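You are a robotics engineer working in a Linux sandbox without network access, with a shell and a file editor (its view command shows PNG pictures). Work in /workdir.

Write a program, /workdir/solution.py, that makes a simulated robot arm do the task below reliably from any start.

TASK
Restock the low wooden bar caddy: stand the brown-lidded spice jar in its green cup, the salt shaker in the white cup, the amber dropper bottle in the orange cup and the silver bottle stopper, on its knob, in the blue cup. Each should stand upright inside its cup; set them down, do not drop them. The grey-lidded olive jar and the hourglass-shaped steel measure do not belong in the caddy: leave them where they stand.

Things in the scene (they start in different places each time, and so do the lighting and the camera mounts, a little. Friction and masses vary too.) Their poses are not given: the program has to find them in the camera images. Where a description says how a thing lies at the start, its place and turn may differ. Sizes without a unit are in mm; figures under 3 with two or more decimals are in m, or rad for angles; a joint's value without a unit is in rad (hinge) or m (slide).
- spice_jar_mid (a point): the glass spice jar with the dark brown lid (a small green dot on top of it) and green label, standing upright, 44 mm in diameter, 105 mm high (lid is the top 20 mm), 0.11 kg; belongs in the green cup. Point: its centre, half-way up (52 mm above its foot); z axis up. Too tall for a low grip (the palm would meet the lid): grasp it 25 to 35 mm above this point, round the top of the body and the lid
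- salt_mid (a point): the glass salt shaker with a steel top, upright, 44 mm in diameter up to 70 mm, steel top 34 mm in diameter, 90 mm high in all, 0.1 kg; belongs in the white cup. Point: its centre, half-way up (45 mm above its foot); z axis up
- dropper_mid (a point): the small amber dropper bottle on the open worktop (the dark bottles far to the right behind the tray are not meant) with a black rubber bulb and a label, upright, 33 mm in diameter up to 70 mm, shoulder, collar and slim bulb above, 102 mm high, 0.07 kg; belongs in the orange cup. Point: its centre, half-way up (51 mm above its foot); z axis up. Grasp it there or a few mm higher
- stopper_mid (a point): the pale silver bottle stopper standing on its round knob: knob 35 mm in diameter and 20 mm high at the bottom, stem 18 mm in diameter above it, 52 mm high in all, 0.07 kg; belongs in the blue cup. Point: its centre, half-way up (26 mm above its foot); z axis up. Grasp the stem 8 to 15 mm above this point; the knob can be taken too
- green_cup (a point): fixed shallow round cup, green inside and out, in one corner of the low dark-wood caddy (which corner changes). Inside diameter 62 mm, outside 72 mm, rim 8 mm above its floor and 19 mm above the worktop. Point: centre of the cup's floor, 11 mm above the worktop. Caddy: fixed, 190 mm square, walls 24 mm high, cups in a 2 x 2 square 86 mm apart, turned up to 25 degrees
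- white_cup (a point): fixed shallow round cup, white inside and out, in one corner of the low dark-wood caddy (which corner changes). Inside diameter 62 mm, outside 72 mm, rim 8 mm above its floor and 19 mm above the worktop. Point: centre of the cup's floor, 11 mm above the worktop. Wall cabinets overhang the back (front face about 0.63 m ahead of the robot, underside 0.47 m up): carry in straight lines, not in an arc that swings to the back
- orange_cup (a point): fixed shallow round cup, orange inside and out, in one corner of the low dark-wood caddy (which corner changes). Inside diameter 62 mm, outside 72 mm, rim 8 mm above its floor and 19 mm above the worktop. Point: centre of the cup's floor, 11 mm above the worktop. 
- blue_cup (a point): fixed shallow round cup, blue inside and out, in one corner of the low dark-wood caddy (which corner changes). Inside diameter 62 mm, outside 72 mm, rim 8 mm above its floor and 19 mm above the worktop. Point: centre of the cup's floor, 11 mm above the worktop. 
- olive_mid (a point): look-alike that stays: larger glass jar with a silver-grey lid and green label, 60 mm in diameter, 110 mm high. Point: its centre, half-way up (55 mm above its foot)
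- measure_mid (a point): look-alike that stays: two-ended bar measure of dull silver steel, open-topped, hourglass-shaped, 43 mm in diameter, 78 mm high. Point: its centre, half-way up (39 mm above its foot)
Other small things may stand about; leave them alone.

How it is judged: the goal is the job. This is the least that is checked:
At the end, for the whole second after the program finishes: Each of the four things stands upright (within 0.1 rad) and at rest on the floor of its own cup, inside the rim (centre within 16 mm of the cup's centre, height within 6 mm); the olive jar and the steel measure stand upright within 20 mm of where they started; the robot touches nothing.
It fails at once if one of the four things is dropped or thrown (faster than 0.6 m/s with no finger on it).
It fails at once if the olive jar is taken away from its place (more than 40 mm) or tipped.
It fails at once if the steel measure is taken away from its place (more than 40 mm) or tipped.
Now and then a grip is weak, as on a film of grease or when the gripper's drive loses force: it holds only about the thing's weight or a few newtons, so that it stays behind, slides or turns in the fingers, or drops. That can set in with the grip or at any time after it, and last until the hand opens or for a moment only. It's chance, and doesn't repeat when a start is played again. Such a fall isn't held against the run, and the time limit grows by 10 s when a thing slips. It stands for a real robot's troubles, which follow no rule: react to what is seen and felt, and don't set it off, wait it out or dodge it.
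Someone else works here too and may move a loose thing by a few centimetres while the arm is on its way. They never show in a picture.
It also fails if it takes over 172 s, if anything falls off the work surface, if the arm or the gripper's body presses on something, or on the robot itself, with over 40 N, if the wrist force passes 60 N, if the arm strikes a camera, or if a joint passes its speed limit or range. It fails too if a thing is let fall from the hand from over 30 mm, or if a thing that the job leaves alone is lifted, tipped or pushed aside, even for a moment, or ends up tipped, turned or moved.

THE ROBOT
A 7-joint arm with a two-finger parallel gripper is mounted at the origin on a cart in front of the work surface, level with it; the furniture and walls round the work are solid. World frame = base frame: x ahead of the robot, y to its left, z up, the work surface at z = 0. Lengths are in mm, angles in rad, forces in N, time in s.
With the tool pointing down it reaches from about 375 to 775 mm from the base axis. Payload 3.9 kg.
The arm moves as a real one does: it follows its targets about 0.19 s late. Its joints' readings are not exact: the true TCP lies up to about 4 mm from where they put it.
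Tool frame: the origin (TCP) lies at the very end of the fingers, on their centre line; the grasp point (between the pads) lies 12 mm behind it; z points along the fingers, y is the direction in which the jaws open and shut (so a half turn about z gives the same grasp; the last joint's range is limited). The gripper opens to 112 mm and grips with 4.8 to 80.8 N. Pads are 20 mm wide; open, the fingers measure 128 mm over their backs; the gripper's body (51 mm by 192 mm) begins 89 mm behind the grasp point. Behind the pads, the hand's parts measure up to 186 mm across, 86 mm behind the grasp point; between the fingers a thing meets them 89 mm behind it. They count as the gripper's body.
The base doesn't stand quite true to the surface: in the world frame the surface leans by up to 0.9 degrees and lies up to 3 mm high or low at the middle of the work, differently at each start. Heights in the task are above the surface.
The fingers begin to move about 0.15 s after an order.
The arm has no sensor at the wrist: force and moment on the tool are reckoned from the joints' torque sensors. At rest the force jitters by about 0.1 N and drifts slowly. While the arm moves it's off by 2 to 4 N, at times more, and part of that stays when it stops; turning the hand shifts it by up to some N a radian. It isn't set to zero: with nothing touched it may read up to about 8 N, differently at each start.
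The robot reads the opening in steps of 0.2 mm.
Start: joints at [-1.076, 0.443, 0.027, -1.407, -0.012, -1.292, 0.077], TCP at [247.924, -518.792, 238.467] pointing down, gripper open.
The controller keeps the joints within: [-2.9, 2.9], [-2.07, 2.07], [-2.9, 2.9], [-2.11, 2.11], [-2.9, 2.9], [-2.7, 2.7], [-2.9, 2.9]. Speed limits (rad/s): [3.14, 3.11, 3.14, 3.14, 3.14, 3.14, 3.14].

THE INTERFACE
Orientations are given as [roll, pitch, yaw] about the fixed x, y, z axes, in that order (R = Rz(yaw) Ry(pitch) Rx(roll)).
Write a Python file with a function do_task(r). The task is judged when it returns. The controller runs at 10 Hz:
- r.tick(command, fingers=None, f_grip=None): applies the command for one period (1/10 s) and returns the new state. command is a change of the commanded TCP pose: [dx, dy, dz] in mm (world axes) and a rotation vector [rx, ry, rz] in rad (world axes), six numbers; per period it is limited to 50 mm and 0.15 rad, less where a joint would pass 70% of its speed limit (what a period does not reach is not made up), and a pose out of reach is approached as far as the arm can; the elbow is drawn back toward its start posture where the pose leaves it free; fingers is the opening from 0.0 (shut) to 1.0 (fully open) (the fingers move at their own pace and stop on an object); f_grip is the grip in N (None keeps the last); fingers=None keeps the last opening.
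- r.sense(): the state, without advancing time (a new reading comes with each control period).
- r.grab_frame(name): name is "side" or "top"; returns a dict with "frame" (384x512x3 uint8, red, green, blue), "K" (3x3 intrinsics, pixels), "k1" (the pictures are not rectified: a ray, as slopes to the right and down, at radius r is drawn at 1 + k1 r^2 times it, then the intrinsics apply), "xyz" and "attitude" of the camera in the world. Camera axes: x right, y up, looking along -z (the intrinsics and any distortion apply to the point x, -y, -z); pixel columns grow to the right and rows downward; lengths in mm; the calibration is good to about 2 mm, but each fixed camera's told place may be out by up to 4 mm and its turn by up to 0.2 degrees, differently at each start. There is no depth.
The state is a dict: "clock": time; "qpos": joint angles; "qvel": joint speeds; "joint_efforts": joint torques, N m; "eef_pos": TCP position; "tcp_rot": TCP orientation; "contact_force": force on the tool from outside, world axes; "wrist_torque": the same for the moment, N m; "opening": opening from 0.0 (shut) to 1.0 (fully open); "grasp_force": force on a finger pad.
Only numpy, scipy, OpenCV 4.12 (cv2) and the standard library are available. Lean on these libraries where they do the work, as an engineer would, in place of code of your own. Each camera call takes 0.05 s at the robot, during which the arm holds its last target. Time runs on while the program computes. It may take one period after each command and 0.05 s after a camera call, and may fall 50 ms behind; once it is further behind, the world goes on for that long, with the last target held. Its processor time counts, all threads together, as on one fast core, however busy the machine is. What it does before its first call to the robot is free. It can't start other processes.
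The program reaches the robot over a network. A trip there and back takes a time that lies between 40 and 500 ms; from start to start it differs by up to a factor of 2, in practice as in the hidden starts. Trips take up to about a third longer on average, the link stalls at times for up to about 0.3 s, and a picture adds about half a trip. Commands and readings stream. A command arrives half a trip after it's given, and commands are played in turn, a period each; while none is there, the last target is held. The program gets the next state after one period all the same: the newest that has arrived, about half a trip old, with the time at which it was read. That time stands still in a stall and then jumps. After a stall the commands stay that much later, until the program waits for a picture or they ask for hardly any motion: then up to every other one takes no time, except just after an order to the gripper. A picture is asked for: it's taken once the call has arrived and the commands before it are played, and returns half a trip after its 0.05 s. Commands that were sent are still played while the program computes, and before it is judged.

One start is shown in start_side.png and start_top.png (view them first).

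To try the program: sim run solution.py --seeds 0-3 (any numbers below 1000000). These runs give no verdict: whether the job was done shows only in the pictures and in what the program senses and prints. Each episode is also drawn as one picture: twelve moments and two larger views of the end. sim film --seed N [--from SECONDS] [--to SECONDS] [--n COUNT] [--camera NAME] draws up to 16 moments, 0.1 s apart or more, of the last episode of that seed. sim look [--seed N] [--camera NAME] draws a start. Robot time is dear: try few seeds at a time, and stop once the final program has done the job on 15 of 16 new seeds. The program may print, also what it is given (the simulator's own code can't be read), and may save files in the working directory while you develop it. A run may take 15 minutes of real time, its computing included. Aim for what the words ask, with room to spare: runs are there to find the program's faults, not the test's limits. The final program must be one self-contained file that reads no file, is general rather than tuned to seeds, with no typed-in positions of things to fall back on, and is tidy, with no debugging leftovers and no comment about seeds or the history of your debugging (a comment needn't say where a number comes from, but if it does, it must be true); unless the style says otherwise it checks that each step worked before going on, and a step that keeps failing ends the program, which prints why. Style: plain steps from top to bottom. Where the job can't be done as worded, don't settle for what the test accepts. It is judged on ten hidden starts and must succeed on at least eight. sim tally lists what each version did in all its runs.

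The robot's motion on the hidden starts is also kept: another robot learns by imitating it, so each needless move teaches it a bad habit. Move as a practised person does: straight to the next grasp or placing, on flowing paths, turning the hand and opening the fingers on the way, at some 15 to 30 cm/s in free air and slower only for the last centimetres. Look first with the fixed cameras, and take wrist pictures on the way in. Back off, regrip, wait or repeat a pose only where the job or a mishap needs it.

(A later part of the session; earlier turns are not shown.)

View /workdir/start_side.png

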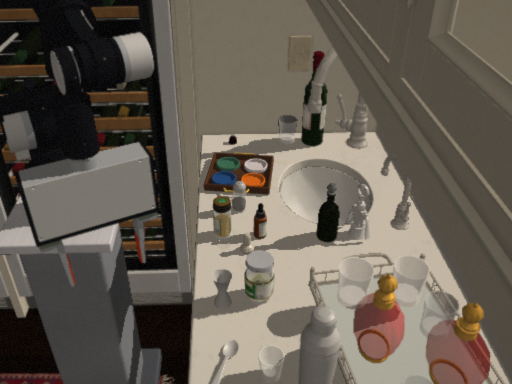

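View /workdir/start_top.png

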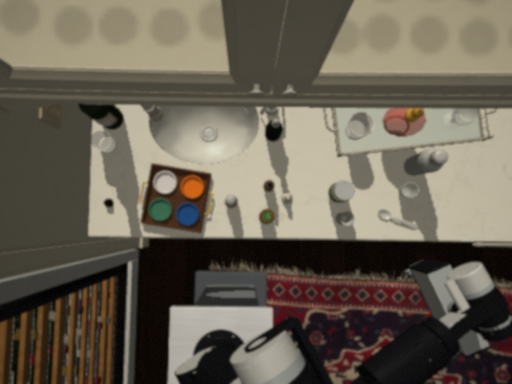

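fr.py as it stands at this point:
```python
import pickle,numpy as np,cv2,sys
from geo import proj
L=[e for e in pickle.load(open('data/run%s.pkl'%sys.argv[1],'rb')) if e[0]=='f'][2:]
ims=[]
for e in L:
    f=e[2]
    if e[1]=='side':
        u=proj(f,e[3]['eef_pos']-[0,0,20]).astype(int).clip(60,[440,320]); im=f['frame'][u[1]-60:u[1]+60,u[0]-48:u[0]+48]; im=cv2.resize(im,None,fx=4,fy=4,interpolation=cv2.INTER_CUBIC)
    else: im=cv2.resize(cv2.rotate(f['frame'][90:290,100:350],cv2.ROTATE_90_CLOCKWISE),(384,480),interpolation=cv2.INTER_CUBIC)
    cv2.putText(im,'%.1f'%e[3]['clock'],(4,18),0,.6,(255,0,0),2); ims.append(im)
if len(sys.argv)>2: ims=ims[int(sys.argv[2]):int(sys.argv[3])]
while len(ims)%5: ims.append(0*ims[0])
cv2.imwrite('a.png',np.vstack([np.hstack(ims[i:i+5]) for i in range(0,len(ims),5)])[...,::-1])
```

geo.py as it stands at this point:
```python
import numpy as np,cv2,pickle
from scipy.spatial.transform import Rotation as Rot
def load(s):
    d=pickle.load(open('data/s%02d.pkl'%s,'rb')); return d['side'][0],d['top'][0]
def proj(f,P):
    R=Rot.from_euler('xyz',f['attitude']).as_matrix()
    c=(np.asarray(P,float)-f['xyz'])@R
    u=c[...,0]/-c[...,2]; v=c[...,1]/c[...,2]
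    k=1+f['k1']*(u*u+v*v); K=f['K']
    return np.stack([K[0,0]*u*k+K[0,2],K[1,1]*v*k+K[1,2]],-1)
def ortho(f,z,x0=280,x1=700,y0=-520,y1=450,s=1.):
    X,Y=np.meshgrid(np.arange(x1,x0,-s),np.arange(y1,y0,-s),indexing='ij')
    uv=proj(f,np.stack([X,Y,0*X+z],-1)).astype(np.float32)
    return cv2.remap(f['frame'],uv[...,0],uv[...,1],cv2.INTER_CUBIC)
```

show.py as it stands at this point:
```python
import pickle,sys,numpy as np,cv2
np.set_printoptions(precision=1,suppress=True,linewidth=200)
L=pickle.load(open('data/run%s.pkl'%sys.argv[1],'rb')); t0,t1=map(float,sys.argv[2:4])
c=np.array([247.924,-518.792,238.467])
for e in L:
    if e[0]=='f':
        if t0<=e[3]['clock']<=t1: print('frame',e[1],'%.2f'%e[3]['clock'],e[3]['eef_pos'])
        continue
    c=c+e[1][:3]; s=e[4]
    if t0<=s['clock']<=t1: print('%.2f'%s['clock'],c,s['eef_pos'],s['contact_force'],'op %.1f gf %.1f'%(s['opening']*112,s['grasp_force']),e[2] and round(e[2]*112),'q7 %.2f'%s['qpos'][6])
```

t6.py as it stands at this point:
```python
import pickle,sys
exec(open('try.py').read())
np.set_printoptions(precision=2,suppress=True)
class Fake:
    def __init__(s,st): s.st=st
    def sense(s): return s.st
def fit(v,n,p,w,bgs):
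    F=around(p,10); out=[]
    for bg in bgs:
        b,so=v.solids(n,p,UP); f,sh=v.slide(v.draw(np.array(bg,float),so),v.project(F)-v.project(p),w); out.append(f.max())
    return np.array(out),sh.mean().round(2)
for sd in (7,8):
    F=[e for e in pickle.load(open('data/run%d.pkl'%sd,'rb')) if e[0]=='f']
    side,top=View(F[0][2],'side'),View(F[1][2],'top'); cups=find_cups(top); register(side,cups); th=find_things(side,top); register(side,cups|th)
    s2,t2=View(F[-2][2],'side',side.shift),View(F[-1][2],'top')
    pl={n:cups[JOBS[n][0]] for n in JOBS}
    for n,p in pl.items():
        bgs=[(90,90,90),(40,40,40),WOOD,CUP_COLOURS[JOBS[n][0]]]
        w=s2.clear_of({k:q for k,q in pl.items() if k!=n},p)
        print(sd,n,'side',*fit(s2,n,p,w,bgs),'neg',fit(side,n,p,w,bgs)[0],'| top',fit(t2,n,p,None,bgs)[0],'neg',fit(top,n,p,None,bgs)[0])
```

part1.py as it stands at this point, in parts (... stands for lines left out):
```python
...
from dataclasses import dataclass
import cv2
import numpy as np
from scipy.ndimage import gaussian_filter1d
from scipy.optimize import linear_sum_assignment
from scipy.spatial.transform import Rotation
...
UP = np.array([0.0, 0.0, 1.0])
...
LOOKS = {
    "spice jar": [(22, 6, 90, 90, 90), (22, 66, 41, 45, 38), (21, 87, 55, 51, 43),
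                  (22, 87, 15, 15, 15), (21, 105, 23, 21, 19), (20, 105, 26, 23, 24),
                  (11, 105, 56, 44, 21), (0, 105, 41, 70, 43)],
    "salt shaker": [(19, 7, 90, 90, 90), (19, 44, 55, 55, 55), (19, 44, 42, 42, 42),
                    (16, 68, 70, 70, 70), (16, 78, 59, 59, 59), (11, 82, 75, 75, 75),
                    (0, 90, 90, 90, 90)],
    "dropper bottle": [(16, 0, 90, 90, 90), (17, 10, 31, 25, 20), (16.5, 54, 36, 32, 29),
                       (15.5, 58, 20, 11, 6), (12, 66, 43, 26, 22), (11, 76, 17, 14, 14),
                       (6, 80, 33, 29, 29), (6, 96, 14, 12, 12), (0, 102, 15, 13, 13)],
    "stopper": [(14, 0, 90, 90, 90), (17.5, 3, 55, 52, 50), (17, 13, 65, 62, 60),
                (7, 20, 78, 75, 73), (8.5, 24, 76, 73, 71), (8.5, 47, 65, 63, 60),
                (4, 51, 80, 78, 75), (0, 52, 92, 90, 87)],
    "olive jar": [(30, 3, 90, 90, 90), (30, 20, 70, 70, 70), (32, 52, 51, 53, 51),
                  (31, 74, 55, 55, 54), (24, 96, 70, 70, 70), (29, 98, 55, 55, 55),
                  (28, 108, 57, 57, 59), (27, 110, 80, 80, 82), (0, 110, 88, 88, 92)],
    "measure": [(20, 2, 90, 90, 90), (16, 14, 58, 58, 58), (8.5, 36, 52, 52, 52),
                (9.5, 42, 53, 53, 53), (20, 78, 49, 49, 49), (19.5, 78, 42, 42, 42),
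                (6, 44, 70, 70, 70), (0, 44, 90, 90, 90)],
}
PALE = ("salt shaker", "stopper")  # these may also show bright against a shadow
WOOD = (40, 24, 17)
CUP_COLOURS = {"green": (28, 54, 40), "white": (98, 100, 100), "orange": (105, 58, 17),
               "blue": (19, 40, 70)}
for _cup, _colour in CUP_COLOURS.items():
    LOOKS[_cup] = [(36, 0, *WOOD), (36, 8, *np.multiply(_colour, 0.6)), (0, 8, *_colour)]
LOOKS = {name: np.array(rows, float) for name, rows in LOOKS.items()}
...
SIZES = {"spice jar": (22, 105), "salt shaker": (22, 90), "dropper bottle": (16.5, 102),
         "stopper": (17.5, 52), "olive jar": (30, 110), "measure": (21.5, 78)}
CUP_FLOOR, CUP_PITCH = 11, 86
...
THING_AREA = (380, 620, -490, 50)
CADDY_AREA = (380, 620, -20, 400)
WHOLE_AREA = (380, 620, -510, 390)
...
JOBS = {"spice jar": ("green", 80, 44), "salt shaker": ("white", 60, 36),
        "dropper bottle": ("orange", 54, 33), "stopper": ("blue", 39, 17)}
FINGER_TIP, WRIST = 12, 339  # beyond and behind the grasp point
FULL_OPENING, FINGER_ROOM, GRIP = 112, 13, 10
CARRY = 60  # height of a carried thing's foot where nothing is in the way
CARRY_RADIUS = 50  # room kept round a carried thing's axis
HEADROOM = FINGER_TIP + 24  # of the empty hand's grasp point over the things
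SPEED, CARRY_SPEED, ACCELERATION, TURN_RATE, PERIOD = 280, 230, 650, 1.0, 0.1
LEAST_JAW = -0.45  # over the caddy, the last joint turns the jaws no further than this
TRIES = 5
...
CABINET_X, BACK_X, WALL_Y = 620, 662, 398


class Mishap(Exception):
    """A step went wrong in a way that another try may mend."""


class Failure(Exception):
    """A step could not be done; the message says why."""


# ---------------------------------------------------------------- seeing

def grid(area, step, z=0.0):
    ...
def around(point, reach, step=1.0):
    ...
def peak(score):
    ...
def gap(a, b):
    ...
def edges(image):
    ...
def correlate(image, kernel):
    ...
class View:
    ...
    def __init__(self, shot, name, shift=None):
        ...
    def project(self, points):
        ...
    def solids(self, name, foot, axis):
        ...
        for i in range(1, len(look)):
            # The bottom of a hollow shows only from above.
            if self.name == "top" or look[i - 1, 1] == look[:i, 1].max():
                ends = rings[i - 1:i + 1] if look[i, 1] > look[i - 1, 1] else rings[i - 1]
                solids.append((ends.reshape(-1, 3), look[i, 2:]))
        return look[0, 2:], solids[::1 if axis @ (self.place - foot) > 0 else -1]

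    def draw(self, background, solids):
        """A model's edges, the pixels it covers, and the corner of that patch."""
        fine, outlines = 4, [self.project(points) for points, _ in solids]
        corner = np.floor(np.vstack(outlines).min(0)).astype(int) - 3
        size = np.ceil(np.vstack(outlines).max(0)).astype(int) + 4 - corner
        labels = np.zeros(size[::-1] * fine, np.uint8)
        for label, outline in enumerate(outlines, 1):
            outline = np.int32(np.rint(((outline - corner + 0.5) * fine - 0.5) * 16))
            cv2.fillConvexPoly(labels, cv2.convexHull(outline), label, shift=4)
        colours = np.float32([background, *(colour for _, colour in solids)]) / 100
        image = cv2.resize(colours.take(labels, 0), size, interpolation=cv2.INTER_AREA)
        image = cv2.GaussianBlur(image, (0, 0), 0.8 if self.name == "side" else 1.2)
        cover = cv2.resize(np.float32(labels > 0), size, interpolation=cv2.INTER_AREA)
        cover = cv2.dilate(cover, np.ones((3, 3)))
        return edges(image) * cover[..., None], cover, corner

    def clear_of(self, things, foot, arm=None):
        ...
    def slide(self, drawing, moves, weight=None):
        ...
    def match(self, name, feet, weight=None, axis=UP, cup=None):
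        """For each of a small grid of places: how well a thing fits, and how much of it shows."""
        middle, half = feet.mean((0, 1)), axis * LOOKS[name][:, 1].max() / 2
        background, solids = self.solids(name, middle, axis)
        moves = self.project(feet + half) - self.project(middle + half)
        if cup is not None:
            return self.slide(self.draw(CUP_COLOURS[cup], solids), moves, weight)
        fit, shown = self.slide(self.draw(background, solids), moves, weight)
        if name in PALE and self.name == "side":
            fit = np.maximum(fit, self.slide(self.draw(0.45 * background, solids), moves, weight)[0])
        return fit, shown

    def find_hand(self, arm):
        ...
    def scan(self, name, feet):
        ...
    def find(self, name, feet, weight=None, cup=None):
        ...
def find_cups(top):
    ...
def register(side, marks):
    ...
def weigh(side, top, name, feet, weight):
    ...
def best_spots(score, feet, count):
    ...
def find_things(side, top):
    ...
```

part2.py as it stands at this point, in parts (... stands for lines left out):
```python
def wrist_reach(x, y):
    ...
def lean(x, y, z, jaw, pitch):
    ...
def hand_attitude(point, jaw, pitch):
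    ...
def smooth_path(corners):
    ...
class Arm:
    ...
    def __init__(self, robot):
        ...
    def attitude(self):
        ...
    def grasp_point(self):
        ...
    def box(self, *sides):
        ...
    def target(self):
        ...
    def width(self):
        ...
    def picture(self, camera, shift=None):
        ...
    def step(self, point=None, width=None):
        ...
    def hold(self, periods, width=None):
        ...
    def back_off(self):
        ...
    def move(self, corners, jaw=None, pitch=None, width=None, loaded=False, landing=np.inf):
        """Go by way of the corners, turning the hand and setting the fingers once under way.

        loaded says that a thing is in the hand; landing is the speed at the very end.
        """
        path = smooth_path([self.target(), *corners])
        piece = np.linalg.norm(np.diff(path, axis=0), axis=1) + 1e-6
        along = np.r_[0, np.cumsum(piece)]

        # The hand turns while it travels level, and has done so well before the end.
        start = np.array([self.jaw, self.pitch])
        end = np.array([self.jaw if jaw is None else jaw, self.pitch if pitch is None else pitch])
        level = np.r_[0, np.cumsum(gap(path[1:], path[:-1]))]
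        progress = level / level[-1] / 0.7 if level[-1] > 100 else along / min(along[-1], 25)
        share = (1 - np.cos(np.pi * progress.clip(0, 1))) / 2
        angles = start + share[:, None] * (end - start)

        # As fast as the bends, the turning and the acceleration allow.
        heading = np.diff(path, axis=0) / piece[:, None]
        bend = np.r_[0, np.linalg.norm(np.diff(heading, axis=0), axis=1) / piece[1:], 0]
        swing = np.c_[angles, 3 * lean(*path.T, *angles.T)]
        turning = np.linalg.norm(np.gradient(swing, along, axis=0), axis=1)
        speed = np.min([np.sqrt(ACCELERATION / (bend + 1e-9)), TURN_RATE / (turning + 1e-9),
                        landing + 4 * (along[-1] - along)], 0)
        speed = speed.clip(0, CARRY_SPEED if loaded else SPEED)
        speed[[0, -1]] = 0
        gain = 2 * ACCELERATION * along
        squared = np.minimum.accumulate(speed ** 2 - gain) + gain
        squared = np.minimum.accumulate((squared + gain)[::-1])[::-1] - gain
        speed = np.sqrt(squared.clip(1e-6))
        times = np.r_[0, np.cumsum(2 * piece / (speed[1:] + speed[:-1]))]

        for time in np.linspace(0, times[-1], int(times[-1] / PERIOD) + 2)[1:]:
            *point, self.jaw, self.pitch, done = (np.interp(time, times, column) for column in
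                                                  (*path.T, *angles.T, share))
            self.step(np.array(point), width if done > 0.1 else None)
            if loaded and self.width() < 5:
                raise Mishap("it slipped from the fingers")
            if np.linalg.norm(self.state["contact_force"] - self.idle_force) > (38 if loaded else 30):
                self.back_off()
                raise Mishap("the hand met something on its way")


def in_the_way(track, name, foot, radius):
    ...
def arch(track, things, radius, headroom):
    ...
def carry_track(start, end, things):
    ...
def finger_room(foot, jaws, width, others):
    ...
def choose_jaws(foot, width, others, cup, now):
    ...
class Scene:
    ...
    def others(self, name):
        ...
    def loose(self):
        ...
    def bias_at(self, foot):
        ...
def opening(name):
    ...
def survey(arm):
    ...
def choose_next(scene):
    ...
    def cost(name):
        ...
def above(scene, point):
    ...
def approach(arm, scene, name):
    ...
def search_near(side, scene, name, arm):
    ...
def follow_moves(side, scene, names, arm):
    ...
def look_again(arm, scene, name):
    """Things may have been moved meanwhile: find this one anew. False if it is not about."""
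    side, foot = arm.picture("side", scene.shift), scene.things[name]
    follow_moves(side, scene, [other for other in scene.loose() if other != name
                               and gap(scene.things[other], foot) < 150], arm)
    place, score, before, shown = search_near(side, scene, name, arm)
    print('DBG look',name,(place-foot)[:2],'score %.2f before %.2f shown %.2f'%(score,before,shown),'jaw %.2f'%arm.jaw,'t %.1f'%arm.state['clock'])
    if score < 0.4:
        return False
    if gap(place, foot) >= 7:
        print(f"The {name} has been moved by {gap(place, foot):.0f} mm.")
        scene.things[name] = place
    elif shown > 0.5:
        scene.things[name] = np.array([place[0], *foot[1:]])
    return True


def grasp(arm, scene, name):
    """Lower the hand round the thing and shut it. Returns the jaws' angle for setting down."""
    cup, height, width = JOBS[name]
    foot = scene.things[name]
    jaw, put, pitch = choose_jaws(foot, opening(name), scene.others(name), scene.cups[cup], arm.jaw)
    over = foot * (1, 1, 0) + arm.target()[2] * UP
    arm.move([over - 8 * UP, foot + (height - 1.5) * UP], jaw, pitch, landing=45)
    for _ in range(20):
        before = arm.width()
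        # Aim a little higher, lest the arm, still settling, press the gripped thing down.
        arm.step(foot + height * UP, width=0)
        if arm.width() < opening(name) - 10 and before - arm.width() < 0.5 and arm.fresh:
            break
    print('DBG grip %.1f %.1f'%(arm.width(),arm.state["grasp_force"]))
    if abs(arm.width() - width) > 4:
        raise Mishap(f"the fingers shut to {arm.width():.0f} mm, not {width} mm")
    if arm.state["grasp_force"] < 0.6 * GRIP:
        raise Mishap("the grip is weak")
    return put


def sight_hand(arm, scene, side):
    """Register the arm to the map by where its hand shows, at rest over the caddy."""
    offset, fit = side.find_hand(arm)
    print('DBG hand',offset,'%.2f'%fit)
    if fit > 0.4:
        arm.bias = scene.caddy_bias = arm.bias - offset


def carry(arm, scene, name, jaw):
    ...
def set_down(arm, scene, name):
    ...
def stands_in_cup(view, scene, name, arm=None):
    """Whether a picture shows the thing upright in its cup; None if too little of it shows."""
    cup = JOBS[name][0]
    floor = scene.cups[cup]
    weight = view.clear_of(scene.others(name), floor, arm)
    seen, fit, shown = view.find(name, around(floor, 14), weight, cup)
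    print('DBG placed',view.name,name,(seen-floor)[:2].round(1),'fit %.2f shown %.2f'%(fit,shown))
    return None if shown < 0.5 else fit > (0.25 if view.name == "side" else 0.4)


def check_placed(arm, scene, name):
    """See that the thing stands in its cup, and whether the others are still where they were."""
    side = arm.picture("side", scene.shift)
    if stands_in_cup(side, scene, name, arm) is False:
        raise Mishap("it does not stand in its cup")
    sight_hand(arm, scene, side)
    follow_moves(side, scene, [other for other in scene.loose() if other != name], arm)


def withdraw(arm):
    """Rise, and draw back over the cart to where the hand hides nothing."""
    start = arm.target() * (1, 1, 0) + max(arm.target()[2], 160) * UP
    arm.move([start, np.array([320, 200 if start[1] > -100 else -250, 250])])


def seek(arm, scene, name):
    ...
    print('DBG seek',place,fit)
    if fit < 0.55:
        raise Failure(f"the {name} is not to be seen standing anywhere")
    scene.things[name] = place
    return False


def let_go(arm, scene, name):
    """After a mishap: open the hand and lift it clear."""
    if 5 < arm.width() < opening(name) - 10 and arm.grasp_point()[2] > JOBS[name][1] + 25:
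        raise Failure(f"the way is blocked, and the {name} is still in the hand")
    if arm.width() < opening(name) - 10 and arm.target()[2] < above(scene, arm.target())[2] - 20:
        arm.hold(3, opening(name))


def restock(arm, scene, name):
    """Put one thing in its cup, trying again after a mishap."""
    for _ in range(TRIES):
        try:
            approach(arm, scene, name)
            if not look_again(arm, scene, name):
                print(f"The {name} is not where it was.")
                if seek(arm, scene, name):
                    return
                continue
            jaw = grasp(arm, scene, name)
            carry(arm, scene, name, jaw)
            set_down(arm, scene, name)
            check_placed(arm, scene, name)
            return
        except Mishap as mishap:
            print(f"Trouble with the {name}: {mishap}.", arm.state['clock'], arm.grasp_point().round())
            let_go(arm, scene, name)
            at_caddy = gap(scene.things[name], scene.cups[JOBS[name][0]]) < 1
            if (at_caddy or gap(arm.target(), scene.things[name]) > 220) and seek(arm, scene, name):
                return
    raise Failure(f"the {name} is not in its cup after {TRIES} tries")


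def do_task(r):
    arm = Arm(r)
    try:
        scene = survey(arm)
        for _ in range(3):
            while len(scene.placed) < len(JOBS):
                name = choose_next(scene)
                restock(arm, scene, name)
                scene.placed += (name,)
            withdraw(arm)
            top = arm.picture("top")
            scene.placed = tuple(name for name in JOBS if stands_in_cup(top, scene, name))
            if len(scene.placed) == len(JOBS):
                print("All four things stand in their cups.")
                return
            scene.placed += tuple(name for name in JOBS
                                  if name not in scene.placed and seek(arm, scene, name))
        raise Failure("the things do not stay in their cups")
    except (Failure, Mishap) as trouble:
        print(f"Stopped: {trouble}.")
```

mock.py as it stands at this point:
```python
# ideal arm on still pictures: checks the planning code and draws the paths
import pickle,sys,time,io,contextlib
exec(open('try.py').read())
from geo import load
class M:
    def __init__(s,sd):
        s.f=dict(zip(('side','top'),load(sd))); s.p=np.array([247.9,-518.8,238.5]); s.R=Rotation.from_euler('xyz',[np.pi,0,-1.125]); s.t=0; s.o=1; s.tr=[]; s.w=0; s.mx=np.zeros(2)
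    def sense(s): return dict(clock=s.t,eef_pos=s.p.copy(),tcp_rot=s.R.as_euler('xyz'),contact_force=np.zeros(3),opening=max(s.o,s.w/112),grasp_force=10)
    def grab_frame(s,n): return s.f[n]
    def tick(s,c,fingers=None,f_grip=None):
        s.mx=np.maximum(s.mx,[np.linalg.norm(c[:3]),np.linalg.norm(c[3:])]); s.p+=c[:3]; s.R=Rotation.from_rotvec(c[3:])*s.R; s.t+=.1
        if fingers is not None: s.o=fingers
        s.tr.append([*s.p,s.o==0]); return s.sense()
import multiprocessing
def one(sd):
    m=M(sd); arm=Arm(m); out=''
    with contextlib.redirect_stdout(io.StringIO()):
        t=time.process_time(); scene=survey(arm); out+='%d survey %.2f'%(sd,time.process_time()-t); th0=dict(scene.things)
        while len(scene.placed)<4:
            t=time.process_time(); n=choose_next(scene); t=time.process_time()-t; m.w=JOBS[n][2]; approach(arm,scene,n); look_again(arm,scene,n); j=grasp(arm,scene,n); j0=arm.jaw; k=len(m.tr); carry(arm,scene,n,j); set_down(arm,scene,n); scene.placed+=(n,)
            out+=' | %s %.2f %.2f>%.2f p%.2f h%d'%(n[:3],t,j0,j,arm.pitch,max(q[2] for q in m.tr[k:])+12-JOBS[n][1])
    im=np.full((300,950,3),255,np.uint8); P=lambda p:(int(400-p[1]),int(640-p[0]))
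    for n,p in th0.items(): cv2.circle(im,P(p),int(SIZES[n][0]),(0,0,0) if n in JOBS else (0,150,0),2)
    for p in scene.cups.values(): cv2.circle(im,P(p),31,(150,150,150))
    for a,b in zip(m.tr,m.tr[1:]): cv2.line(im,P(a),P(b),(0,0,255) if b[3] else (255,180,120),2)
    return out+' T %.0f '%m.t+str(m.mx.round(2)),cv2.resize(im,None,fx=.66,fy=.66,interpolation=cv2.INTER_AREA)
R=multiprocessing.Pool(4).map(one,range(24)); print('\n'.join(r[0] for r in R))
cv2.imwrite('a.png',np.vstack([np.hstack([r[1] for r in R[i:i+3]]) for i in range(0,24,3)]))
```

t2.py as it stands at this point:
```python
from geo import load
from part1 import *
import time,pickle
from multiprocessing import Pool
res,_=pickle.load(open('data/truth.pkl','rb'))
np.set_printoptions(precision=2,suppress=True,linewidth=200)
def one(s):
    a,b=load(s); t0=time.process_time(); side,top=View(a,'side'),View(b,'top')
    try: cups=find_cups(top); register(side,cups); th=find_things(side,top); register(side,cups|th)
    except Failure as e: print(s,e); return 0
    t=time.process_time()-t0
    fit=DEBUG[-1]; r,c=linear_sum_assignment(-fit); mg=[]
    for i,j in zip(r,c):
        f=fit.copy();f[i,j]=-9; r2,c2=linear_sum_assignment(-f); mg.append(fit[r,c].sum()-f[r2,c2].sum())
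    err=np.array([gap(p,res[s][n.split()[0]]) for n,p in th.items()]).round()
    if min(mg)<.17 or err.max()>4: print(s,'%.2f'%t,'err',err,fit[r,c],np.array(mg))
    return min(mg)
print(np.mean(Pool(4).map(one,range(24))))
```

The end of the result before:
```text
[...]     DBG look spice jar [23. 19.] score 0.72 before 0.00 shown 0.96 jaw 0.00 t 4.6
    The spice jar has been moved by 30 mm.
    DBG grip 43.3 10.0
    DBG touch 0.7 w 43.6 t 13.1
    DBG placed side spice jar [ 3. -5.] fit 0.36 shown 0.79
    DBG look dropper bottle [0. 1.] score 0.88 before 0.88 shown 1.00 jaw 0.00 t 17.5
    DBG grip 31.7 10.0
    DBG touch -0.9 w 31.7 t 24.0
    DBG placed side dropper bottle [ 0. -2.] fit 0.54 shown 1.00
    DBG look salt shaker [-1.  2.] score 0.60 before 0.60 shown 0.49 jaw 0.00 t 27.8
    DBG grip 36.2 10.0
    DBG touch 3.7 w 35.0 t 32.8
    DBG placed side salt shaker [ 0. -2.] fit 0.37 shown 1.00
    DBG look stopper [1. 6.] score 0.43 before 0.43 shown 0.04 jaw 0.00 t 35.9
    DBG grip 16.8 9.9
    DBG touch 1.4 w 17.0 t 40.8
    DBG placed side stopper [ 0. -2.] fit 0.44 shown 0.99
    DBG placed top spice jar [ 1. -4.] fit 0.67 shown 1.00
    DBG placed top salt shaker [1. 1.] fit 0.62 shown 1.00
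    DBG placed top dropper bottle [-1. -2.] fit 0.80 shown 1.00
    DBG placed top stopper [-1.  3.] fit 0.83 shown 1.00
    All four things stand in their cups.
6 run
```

```bash
cd /workdir; cat > scan.py <<'E'
import pickle,sys,numpy as np
for sd in sys.argv[1:]:
    L=[e for e in pickle.load(open('data/run%s.pkl'%sd,'rb')) if e[0]=='t']; shut=False; seg=[]; out=[]
    for e in L:
        if e[2] is not None:
            if e[2]>0 and shut and seg:
                a=np.array(seg); k=np.argmax(a[:,2]>8); a=a[k+1:]
                if len(a):
                    w=a[a[:,2]<8.8]; out.append('w %.1f-%.1f'%(a[:,1].min(),a[:,1].max())+(' WEAK t+%.1f..%.1f gf%.1f'%(w[0,0]-a[0,0],w[-1,0]-a[0,0],w[:,2].min()) if len(w) else ''))
                seg=[]
            shut=e[2]==0
        if shut: seg.append((e[4]['clock'],e[4]['opening']*112,e[4]['grasp_force']))
    Q=np.array([e[4]['qpos'] for e in L])
    print(sd,out,'q4 %.2f q7 %.2f'%(Q[:,3].min(),Q[:,6].max()))
E
python scan.py 7 8 18 19 20 21 22 23; python fr.py 20; ls -t pics | head -8
```

View /workdir/a.png

```text
7 ['w 35.3-35.3', 'w 16.6-16.6', 'w 43.6-43.6', 'w 31.7-31.7'] q4 -1.88 q7 2.60
8 ['w 43.6-43.6', 'w 16.3-16.3', 'w 35.3-35.3', 'w 32.2-32.2'] q4 -1.98 q7 2.22
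18 ['w 43.6-43.6', 'w 17.0-17.0', 'w 0.5-31.7 WEAK t+0.1..1.0 gf0.0', 'w 32.2-32.2', 'w 36.2-37.2'] q4 -1.95 q7 2.16
19 ['w 0.5-44.0 WEAK t+0.1..1.2 gf0.0', 'w 43.3-43.3', 'w 37.2-37.2', 'w 17.0-17.3', 'w 32.4-32.4'] q4 -2.01 q7 2.21
20 ['w 32.2-32.2', 'w 16.3-16.6', 'w 43.6-43.6', 'w 33.6-33.6'] q4 -1.87 q7 2.23
21 ['w 16.6-16.6', 'w 43.6-43.6', 'w 36.9-36.9', 'w 32.2-32.2'] q4 -1.94 q7 2.16
22 ['w 32.0-32.0', 'w 36.0-36.2', 'w 17.0-17.0', 'w 43.6-43.6'] q4 -1.96 q7 2.15
23 ['w 43.3-43.6', 'w 31.7-31.7', 'w 35.0-36.2', 'w 16.8-17.0'] q4 -1.96 q7 2.12
film_41_23.png
film_41_22.png
film_41_21.png
film_41_20.png
film_41_19.png
film_41_18.png
film_35_10.png
film_35_9.png
```

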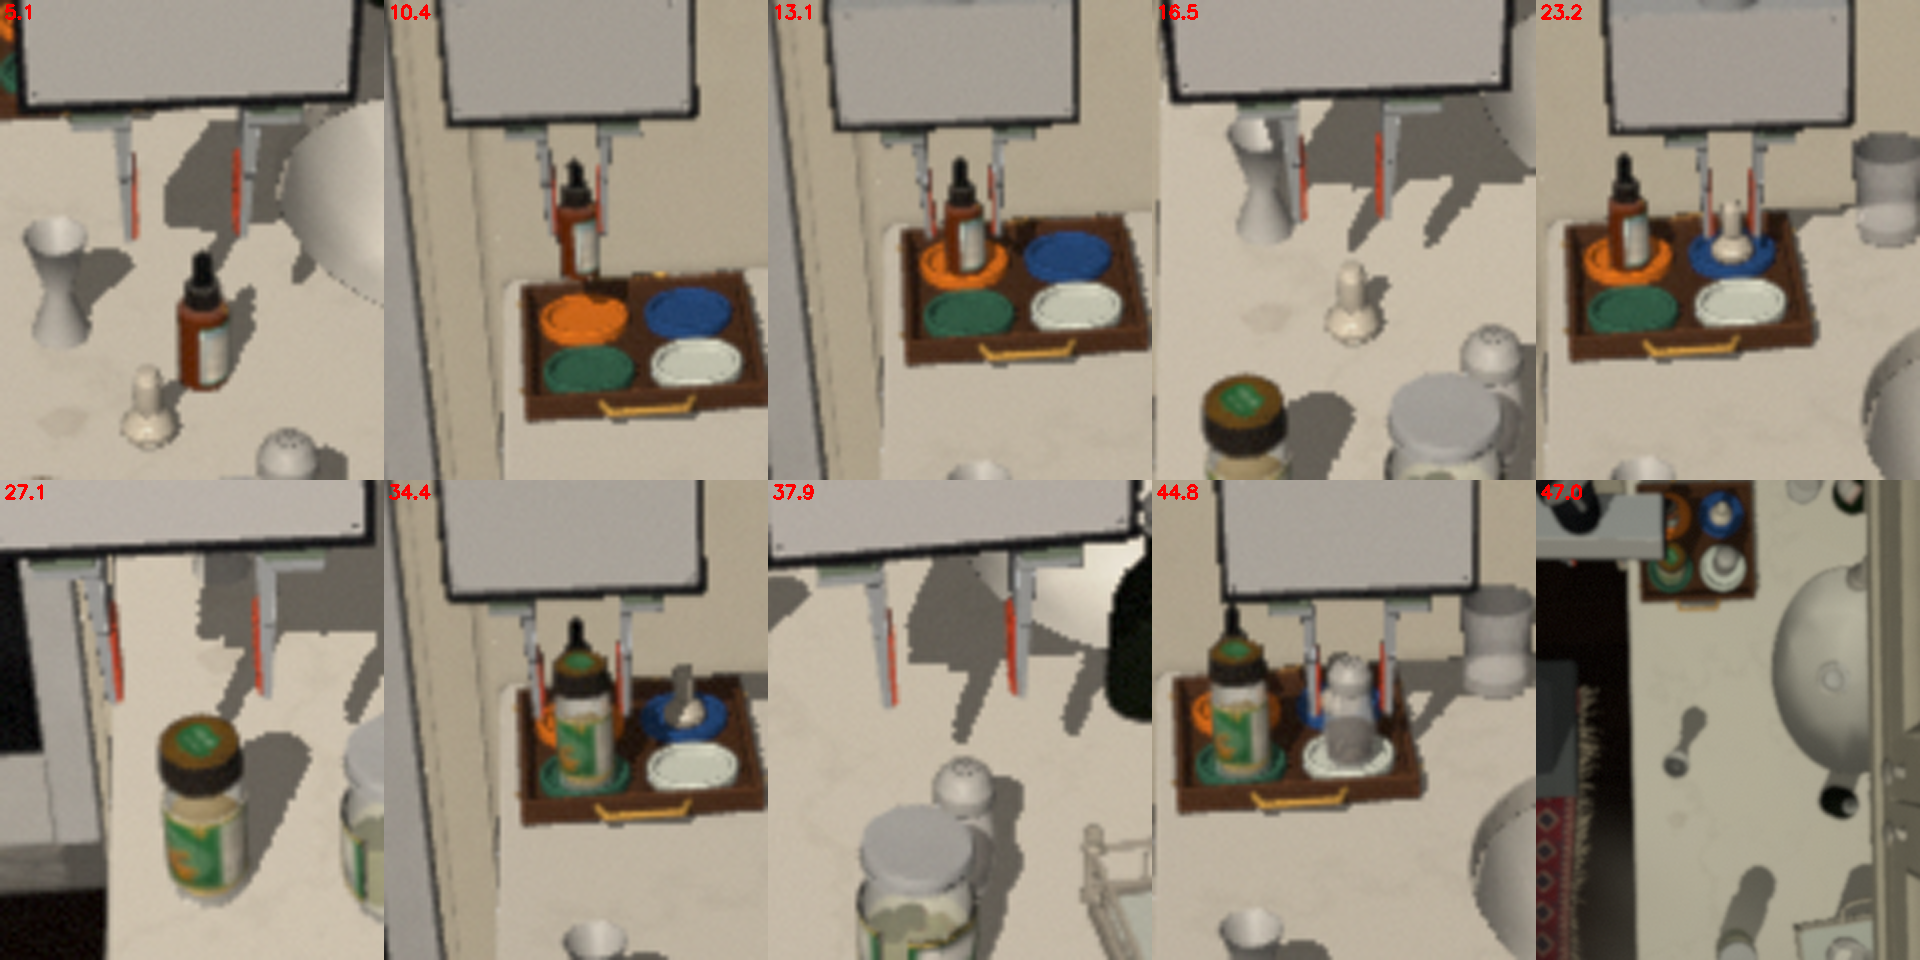

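```bash
cd /workdir; cat > t7.py <<'E'
import pickle,sys,glob,io,contextlib
exec(open('try.py').read())
from geo import load
np.set_printoptions(precision=2,suppress=True,linewidth=220)
class Fake:
    def __init__(s,st): s.st=st
    def sense(s): return s.st
D={n:[] for n in PALE}
for sd in (7,8,9,10,18,19,20,21,22,23):
    F=[e for e in pickle.load(open('data/run%d.pkl'%sd,'rb')) if e[0]=='f']
    side,top=View(F[0][2],'side'),View(F[1][2],'top'); cups=find_cups(top); register(side,cups); th=find_things(side,top); register(side,cups|th)
    for n in PALE:
        o={k:p for k,p in th.items() if k!=n}
        if sd in (20,23,10): D[n].append((sd,side,th[n],side.clear_of(o,th[n]),o))
        for e in F[2:]:
            if e[1]=='side' and gap(e[3]['eef_pos'],th[n])<15:
                v=View(e[2],'side',side.shift); D[n].append((sd,v,th[n],v.clear_of(o,th[n],Arm(Fake(e[3]))),o)); break
def variant(v,n,p,kind):
    b,so=v.solids(n,p,UP)
    if kind[0]=='bg': return v.draw(b*kind[1],so)
    _,grow,dark,gain=kind
    look=LOOKS[n].copy(); LOOKS[n]=look+np.array([grow,0,0,0,0]); LOOKS[n][-1,1]+=grow; rim=[(q,np.full(3,dark)) for q,_ in v.solids(n,p,UP)[1]]; LOOKS[n]=look
    return v.draw(b,rim+[(q,90+(c-90)*gain) for q,c in so]) 
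for n in PALE:
  print(n,[d[0] for d in D[n]])
  R={}
  for kind in [('bg',1),('bg',.75),('bg',.45),('rim',1,50,0),('rim',1,50,.4),('rim',1.5,60,.3),('rim',.5,30,.3),('rim',2,60,.7)]:
    t=[];f=[]
    for sd,v,p,w,o in D[n]:
        F=around(p,50); fit,sh=v.slide(variant(v,n,p,kind),v.project(F)-v.project(p),w); sc=sh*fit+(1-sh)*.35
        for k,q in o.items(): sc[gap(F,q)<SIZES[n][0]+SIZES[k][0]-5]=0
        t.append(sc[gap(F,p)<7].max()); f.append(sc[gap(F,p)>14].max())
    print('%-22s'%str(kind),np.array(t),'\n'+' '*22,np.array(f))
E
python t7.py;  python show.py 18 23.8 24.6; python show.py 19 6.2 6.9
```

```text
salt shaker [7, 8, 10, 10, 18, 19, 20, 20, 21, 22, 23, 23]
('bg', 1)              [0.59 0.61 0.69 0.52 0.51 0.54 0.28 0.28 0.67 0.55 0.53 0.52] 
                       [0.4  0.29 0.39 0.27 0.36 0.32 0.38 0.38 0.38 0.32 0.48 0.49]
('bg', 0.75)           [0.39 0.48 0.56 0.51 0.34 0.58 0.4  0.41 0.5  0.37 0.3  0.3 ] 
                       [0.22 0.26 0.22 0.26 0.21 0.24 0.39 0.39 0.23 0.35 0.28 0.31]
('bg', 0.45)           [-0.    0.07  0.11  0.17 -0.    0.21  0.42  0.42  0.14  0.12  0.19  0.19] 
                       [0.33 0.26 0.35 0.22 0.36 0.21 0.44 0.44 0.44 0.34 0.34 0.36]
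('rim', 1, 50, 0)      [0.09 0.1  0.15 0.14 0.07 0.2  0.34 0.34 0.15 0.2  0.21 0.21] 
                       [0.15 0.25 0.25 0.26 0.31 0.2  0.35 0.36 0.29 0.24 0.28 0.28]
('rim', 1, 50, 0.4)    [0.43 0.48 0.56 0.47 0.38 0.48 0.36 0.36 0.51 0.46 0.4  0.4 ] 
                       [0.3  0.23 0.3  0.31 0.21 0.31 0.39 0.39 0.27 0.25 0.37 0.38]
('rim', 1.5, 60, 0.3)  [0.35 0.38 0.48 0.39 0.31 0.44 0.36 0.37 0.41 0.38 0.35 0.36] 
                       [0.26 0.22 0.25 0.27 0.23 0.29 0.38 0.38 0.24 0.26 0.36 0.37]
('rim', 0.5, 30, 0.3)  [0.44 0.46 0.54 0.47 0.38 0.47 0.35 0.35 0.49 0.45 0.39 0.4 ] 
                       [0.29 0.24 0.29 0.34 0.21 0.32 0.39 0.39 0.28 0.24 0.37 0.38]
('rim', 2, 60, 0.7)    [0.47 0.51 0.61 0.49 0.4  0.53 0.36 0.37 0.55 0.48 0.42 0.43] 
                       [0.32 0.23 0.31 0.27 0.23 0.3  0.4  0.4  0.3  0.26 0.37 0.38]
stopper [7, 8, 9, 10, 18, 19, 20, 20, 21, 22, 23, 23]
('bg', 1)              [0.48 0.51 0.73 0.61 0.45 0.49 0.22 0.38 0.52 0.66 0.35 0.35] 
                       [0.43 0.32 0.39 0.35 0.39 0.37 0.3  0.29 0.42 0.31 0.37 0.37]
('bg', 0.75)           [0.45 0.4  0.24 0.33 0.13 0.6  0.37 0.35 0.63 0.18 0.35 0.35] 
                       [0.47 0.4  0.38 0.35 0.32 0.36 0.38 0.31 0.32 0.4  0.35 0.37]
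('bg', 0.45)           [0.27 0.22 0.   0.23 0.04 0.38 0.46 0.32 0.33 0.05 0.35 0.35] 
                       [0.35 0.45 0.27 0.38 0.35 0.31 0.36 0.36 0.32 0.49 0.35 0.35]
('rim', 1, 50, 0)      [0.28 0.41 0.08 0.34 0.11 0.34 0.46 0.43 0.29 0.15 0.36 0.36] 
                       [0.4  0.35 0.26 0.36 0.37 0.24 0.22 0.22 0.21 0.24 0.36 0.37]
('rim', 1, 50, 0.4)    [0.53 0.58 0.44 0.54 0.3  0.48 0.33 0.56 0.53 0.44 0.35 0.35] 
                       [0.41 0.33 0.33 0.35 0.31 0.3  0.35 0.2  0.44 0.28 0.39 0.39]
('rim', 1.5, 60, 0.3)  [0.46 0.51 0.38 0.51 0.23 0.45 0.36 0.55 0.45 0.35 0.35 0.36] 
                       [0.42 0.32 0.31 0.36 0.33 0.26 0.34 0.21 0.37 0.26 0.38 0.37]
('rim', 0.5, 30, 0.3)  [0.53 0.58 0.44 0.53 0.32 0.47 0.3  0.54 0.49 0.43 0.35 0.35] 
                       [0.41 0.34 0.34 0.36 0.32 0.3  0.33 0.2  0.38 0.27 0.44 0.44]
('rim', 2, 60, 0.7)    [0.53 0.54 0.46 0.56 0.26 0.52 0.29 0.53 0.55 0.44 0.35 0.35] 
                       [0.4  0.31 0.34 0.35 0.35 0.33 0.34 0.22 0.43 0.26 0.37 0.37]
23.82 [ 441.3 -152.9   39.3] [ 441.3 -153.1   40. ] [-0.1 -1.2  0.7] op 52.1 gf 0.0 0.0 q7 1.18
23.93 [ 441.3 -152.9   39.3] [ 441.5 -152.9   39.8] [-0.4 -1.1  0.3] op 40.5 gf 0.0 0.0 q7 1.18
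24.02 [ 441.3 -152.9   39.3] [ 441.6 -152.7   39.6] [-1.  -1.7  5.4] op 31.7 gf 10.0 0.0 q7 1.18
24.12 [ 441.3 -152.9   39.3] [ 441.6 -152.7   39.6] [-1.9 -1.2 11.2] op 31.7 gf 10.0 0.0 q7 1.18
24.23 [ 441.3 -152.9   42.5] [ 441.7 -152.5   39.3] [ 0.4 -1.6  0.3] op 31.7 gf 3.0 None q7 1.18
24.32 [ 441.3 -152.9   52. ] [ 441.4 -151.8   38.9] [ 0.8 -1.4  0.1] op 31.7 gf 2.1 None q7 1.18
24.43 [ 441.3 -152.9   67.9] [ 441.2 -152.3   38.8] [ 0.3 -1.2 -0. ] op 31.7 gf 2.1 None q7 1.18
24.52 [ 441.3 -152.8   89.5] [ 440.4 -152.7   39.4] [-0.2 -1.8 -1.2] op 31.7 gf 2.1 None q7 1.19
6.22 [437.  -77.8  65.8] [437.2 -77.9  66.2] [-1.6 -2.9  1.4] op 50.4 gf 0.0 0.0 q7 1.49
6.36 [437.  -77.8  65.8] [436.8 -77.9  66. ] [-0.6 -2.5  7.2] op 43.6 gf 10.0 0.0 q7 1.49
6.47 [437.  -77.8  65.8] [436.7 -77.9  66. ] [ 0.6 -2.5 10.4] op 43.6 gf 10.0 0.0 q7 1.49
6.56 [437.  -77.8  69. ] [436.  -77.7  65.5] [-2.2 -2.1  2.3] op 43.6 gf 3.3 None q7 1.49
6.67 [437.  -77.8  78.5] [435.3 -77.7  64.9] [-0.8 -2.3  2.7] op 43.6 gf 3.1 None q7 1.48
6.73 [437.1 -77.7  94.3] [435.3 -77.7  64.9] [-1.4 -1.5  2.4] op 43.6 gf 3.1 None q7 1.48
6.86 [437.7 -76.2 110.7] [436.7 -77.8  65.8] [-1.4 -1.2  2.7] op 43.6 gf 3.1 None q7 1.48
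```

```bash
cd /workdir; python - <<'E'
s=open('part1.py').read()
def rep(a,b):
    global s
    assert s.count(a)==1,(a,s.count(a)); s=s.replace(a,b)
rep('def draw(self, background, solids):','def draw(self, background, solids, rimmed=False):')
rep('''        for label, outline in enumerate(outlines, 1):
            outline = np.int32(np.rint(((outline - corner + 0.5) * fine - 0.5) * 16))
            cv2.fillConvexPoly(labels, cv2.convexHull(outline), label, shift=4)
        colours = np.float32([background, *(colour for _, colour in solids)]) / 100
''','''        hulls = [cv2.convexHull(np.int32(np.rint(((outline - corner + 0.5) * fine - 0.5) * 16)))
                 for outline in outlines]
        if rimmed:
            cv2.polylines(labels, hulls, True, 1, fine, shift=4)
        for label, hull in enumerate(hulls, 2):
            cv2.fillConvexPoly(labels, hull, label, shift=4)
        colours = np.float32([background, (50, 50, 50), *(colour for _, colour in solids)]) / 100
''')
rep('''            fit = np.maximum(fit, self.slide(self.draw(0.45 * background, solids), moves, weight)[0])
''','''            lit = [(points, 0.6 * background + 0.4 * colour) for points, colour in solids]
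            for drawing in self.draw(0.45 * background, solids), self.draw(background, lit, True):
                fit = np.maximum(fit, self.slide(drawing, moves, weight)[0])
''')
rep('PALE = ("salt shaker", "stopper")  # these may also show bright against a shadow','# These may also show bright against a shadow or, lit from the front, only by a dark rim.\nPALE = ("salt shaker", "stopper")')
rep('''class Failure(''','''class WeakGrip(Mishap):
    """The grip is felt to be weak while the thing still stands between the fingers."""


class Failure(''')
open('part1.py','w').write(s)

s=open('part2.py').read()
rep('''            if loaded and self.width() < 5:
                raise Mishap("it slipped from the fingers")
''','''            if loaded and self.width() < 5:
                raise Mishap("it slipped from the fingers")
            if loaded and self.state["grasp_force"] < 0.6 * GRIP and lifting and time < 2.5 * PERIOD:
                self.step(path[0])
                raise WeakGrip("the grip has gone weak")
''')
rep('''        for time in np.linspace(0, times''','''        lifting = path[1, 2] > path[0, 2]
        for time in np.linspace(0, times''')
rep('''    if score < 0.4:
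        return False
    if gap(place, foot) >= 7:
        print(f"The {name} has been moved by {gap(place, foot):.0f} mm.")
        scene.things[name] = place
    elif shown > 0.5:
        scene.things[name] = np.array([place[0], *foot[1:]])
    return True
''','''    if score > max(0.5, before + 0.08):
        print(f"The {name} has been moved by {gap(place, foot):.0f} mm.")
        scene.things[name] = place
        return True
    if score == before and score > 0.5 and shown > 0.5:
        scene.things[name] = np.array([place[0], *foot[1:]])  # this camera is the sharper in x
    return before > 0.4
''')
a=s.index('def grasp(');b=s.index('def sight_hand')
s=s[:a]+'''def lower_round(arm, scene, name):
    """Lower the open fingers round the thing. Returns the jaws' angle for setting it down."""
    cup, height, _ = JOBS[name]
    foot = scene.things[name]
    jaw, put, pitch = choose_jaws(foot, opening(name), scene.others(name), scene.cups[cup], arm.jaw)
    arm.move([above(scene, foot) - 8 * UP, foot + (height - 1.5) * UP], jaw, pitch, landing=45)
    return put


def grip(arm, scene, name):
    """Shut the fingers and feel that they hold the thing."""
    _, height, width = JOBS[name]
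    for period in range(20):
        before = arm.width()
        # Aim a little higher, lest the arm, still settling, press the gripped thing down.
        arm.step(scene.things[name] + height * UP, width=0)
        if period > 3 and arm.width() < width + 10 and abs(before - arm.width()) < 0.5 and arm.fresh:
            break
    print('DBG grip %.1f %.1f'%(arm.width(),arm.state["grasp_force"]))
    if abs(arm.width() - width) > 4:
        raise Mishap(f"the fingers shut to {arm.width():.0f} mm, not {width} mm")
    if arm.state["grasp_force"] < 0.6 * GRIP:
        raise WeakGrip("the grip is weak")


'''+s[b:]
rep('''    return None if shown < 0.5 else fit > (0.25 if view.name == "side" else 0.4)
''','''    return shown < 0.5 or fit > (0.15 if view.name == "side" else 0.3)
''')
rep('''"""Whether a picture shows the thing upright in its cup; None if too little of it shows."""''','''"""False if a picture shows the thing's cup without the thing upright in it."""''')
rep('if stands_in_cup(side, scene, name, arm) is False:','if not stands_in_cup(side, scene, name, arm):')
rep('''    sight_hand(arm, scene, side)
    follow''','    follow')
rep('np.array([320, 200 if start[1] > -100 else -250, 250])','np.array([295, 235 if start[1] > -100 else -280, 250])')
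a=s.index('def let_go(');b=s.index('def do_task')
s=s[:a]+'''def let_go(arm, scene, name):
    """After a mishap: open the hand, unless that would drop the thing."""
    holding = 5 < arm.width() < JOBS[name][2] + 10
    if holding and arm.grasp_point()[2] > scene.things[name][2] + JOBS[name][1] + 20:
        raise Failure(f"the way is blocked, and the {name} is still in the hand")
    if holding:
        for _ in range(15):
            arm.step(width=opening(name))
            if arm.width() > JOBS[name][2] + 5:
                break


def restock(arm, scene, name):
    """Put one thing in its cup, trying again after a mishap."""
    in_reach, lost = False, False
    for _ in range(TRIES):
        try:
            if lost and seek(arm, scene, name):
                return
            if not in_reach:
                approach(arm, scene, name)
                # A thing just found by both cameras is trusted even if this look is unsure.
                if not look_again(arm, scene, name) and not lost:
                    print(f"The {name} is not where it was.")
                    lost = True
                    continue
                jaw = lower_round(arm, scene, name)
            grip(arm, scene, name)
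            carry(arm, scene, name, jaw)
            set_down(arm, scene, name)
            check_placed(arm, scene, name)
            return
        except Mishap as mishap:
            print(f"Trouble with the {name}: {mishap}.")
            print('DBG',arm.state['clock'], arm.grasp_point().round())
            foot = scene.things[name]
            in_reach = isinstance(mishap, WeakGrip)
            lost = gap(arm.grasp_point(), foot) > 45 or gap(foot, scene.cups[JOBS[name][0]]) < 1
            let_go(arm, scene, name)
    raise Failure(f"the {name} is not in its cup after {TRIES} tries")


'''+s[b:]
rep('''    _, height, width = JOBS[name]
    for period''','''    _, height, width = JOBS[name]
    arm.bias = scene.bias_at(scene.things[name])
    for period''')
open('part2.py','w').write(s)
E
sed -i 's/j=grasp(arm,scene,n);/j=lower_round(arm,scene,n); grip(arm,scene,n);/' mock.py
sed -i 's/^from part1 import \*/exec(open("part1.py").read().replace("    for name, i, j in zip(SIZES, rows, columns):\\n        if fit","    DEBUG.append(fit)\\n    for name, i, j in zip(SIZES, rows, columns):\\n        if fit"));DEBUG=[]/' t2.py
cat part1.py part2.py > try.py; OMP_NUM_THREADS=1 python t2.py; OMP_NUM_THREADS=1 python mock.py | head -3
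```

```text
5 1.82 err [4. 3. 5. 2. 2. 2.] [0.67 0.74 0.76 0.78 0.67 0.7 ] [0.41 0.28 0.48 0.4  0.35 0.28]
19 1.87 err [0. 7. 2. 4. 2. 2.] [0.79 0.68 0.73 0.72 0.59 0.74] [0.6  0.25 0.41 0.36 0.42 0.25]
20 2.15 err [2. 2. 2. 0. 2. 1.] [0.72 0.56 0.72 0.56 0.53 0.81] [0.38 0.13 0.35 0.05 0.28 0.37]
2 2.30 err [0. 3. 3. 3. 1. 1.] [0.8  0.6  0.78 0.66 0.65 0.64] [0.38 0.13 0.25 0.05 0.36 0.16]
23 2.18 err [1. 2. 1. 1. 1. 2.] [0.8  0.62 0.83 0.56 0.68 0.62] [0.56 0.15 0.36 0.1  0.4  0.13]
0.29651985
0 survey 1.82 | sal 0.06 0.00>0.00 p0.00 h62 | dro 0.05 -0.52>-0.42 p0.00 h77 | spi 0.03 0.00>0.00 p0.00 h61 | sto 0.02 0.00>0.00 p0.00 h147 T 38 [27.95  0.06]
1 survey 2.00 | spi 0.06 0.00>0.00 p0.02 h120 | sal 0.04 0.00>0.00 p0.00 h58 | dro 0.03 0.00>0.00 p0.00 h72 | sto 0.01 0.00>0.00 p0.00 h57 T 35 [27.98  0.07]
2 survey 2.26 | dro 0.06 0.00>0.00 p0.00 h76 | spi 0.06 0.00>0.00 p0.00 h62 | sto 0.04 0.00>0.00 p0.00 h150 | sal 0.02 0.00>0.00 p0.00 h147 T 39 [27.71  0.05]
```

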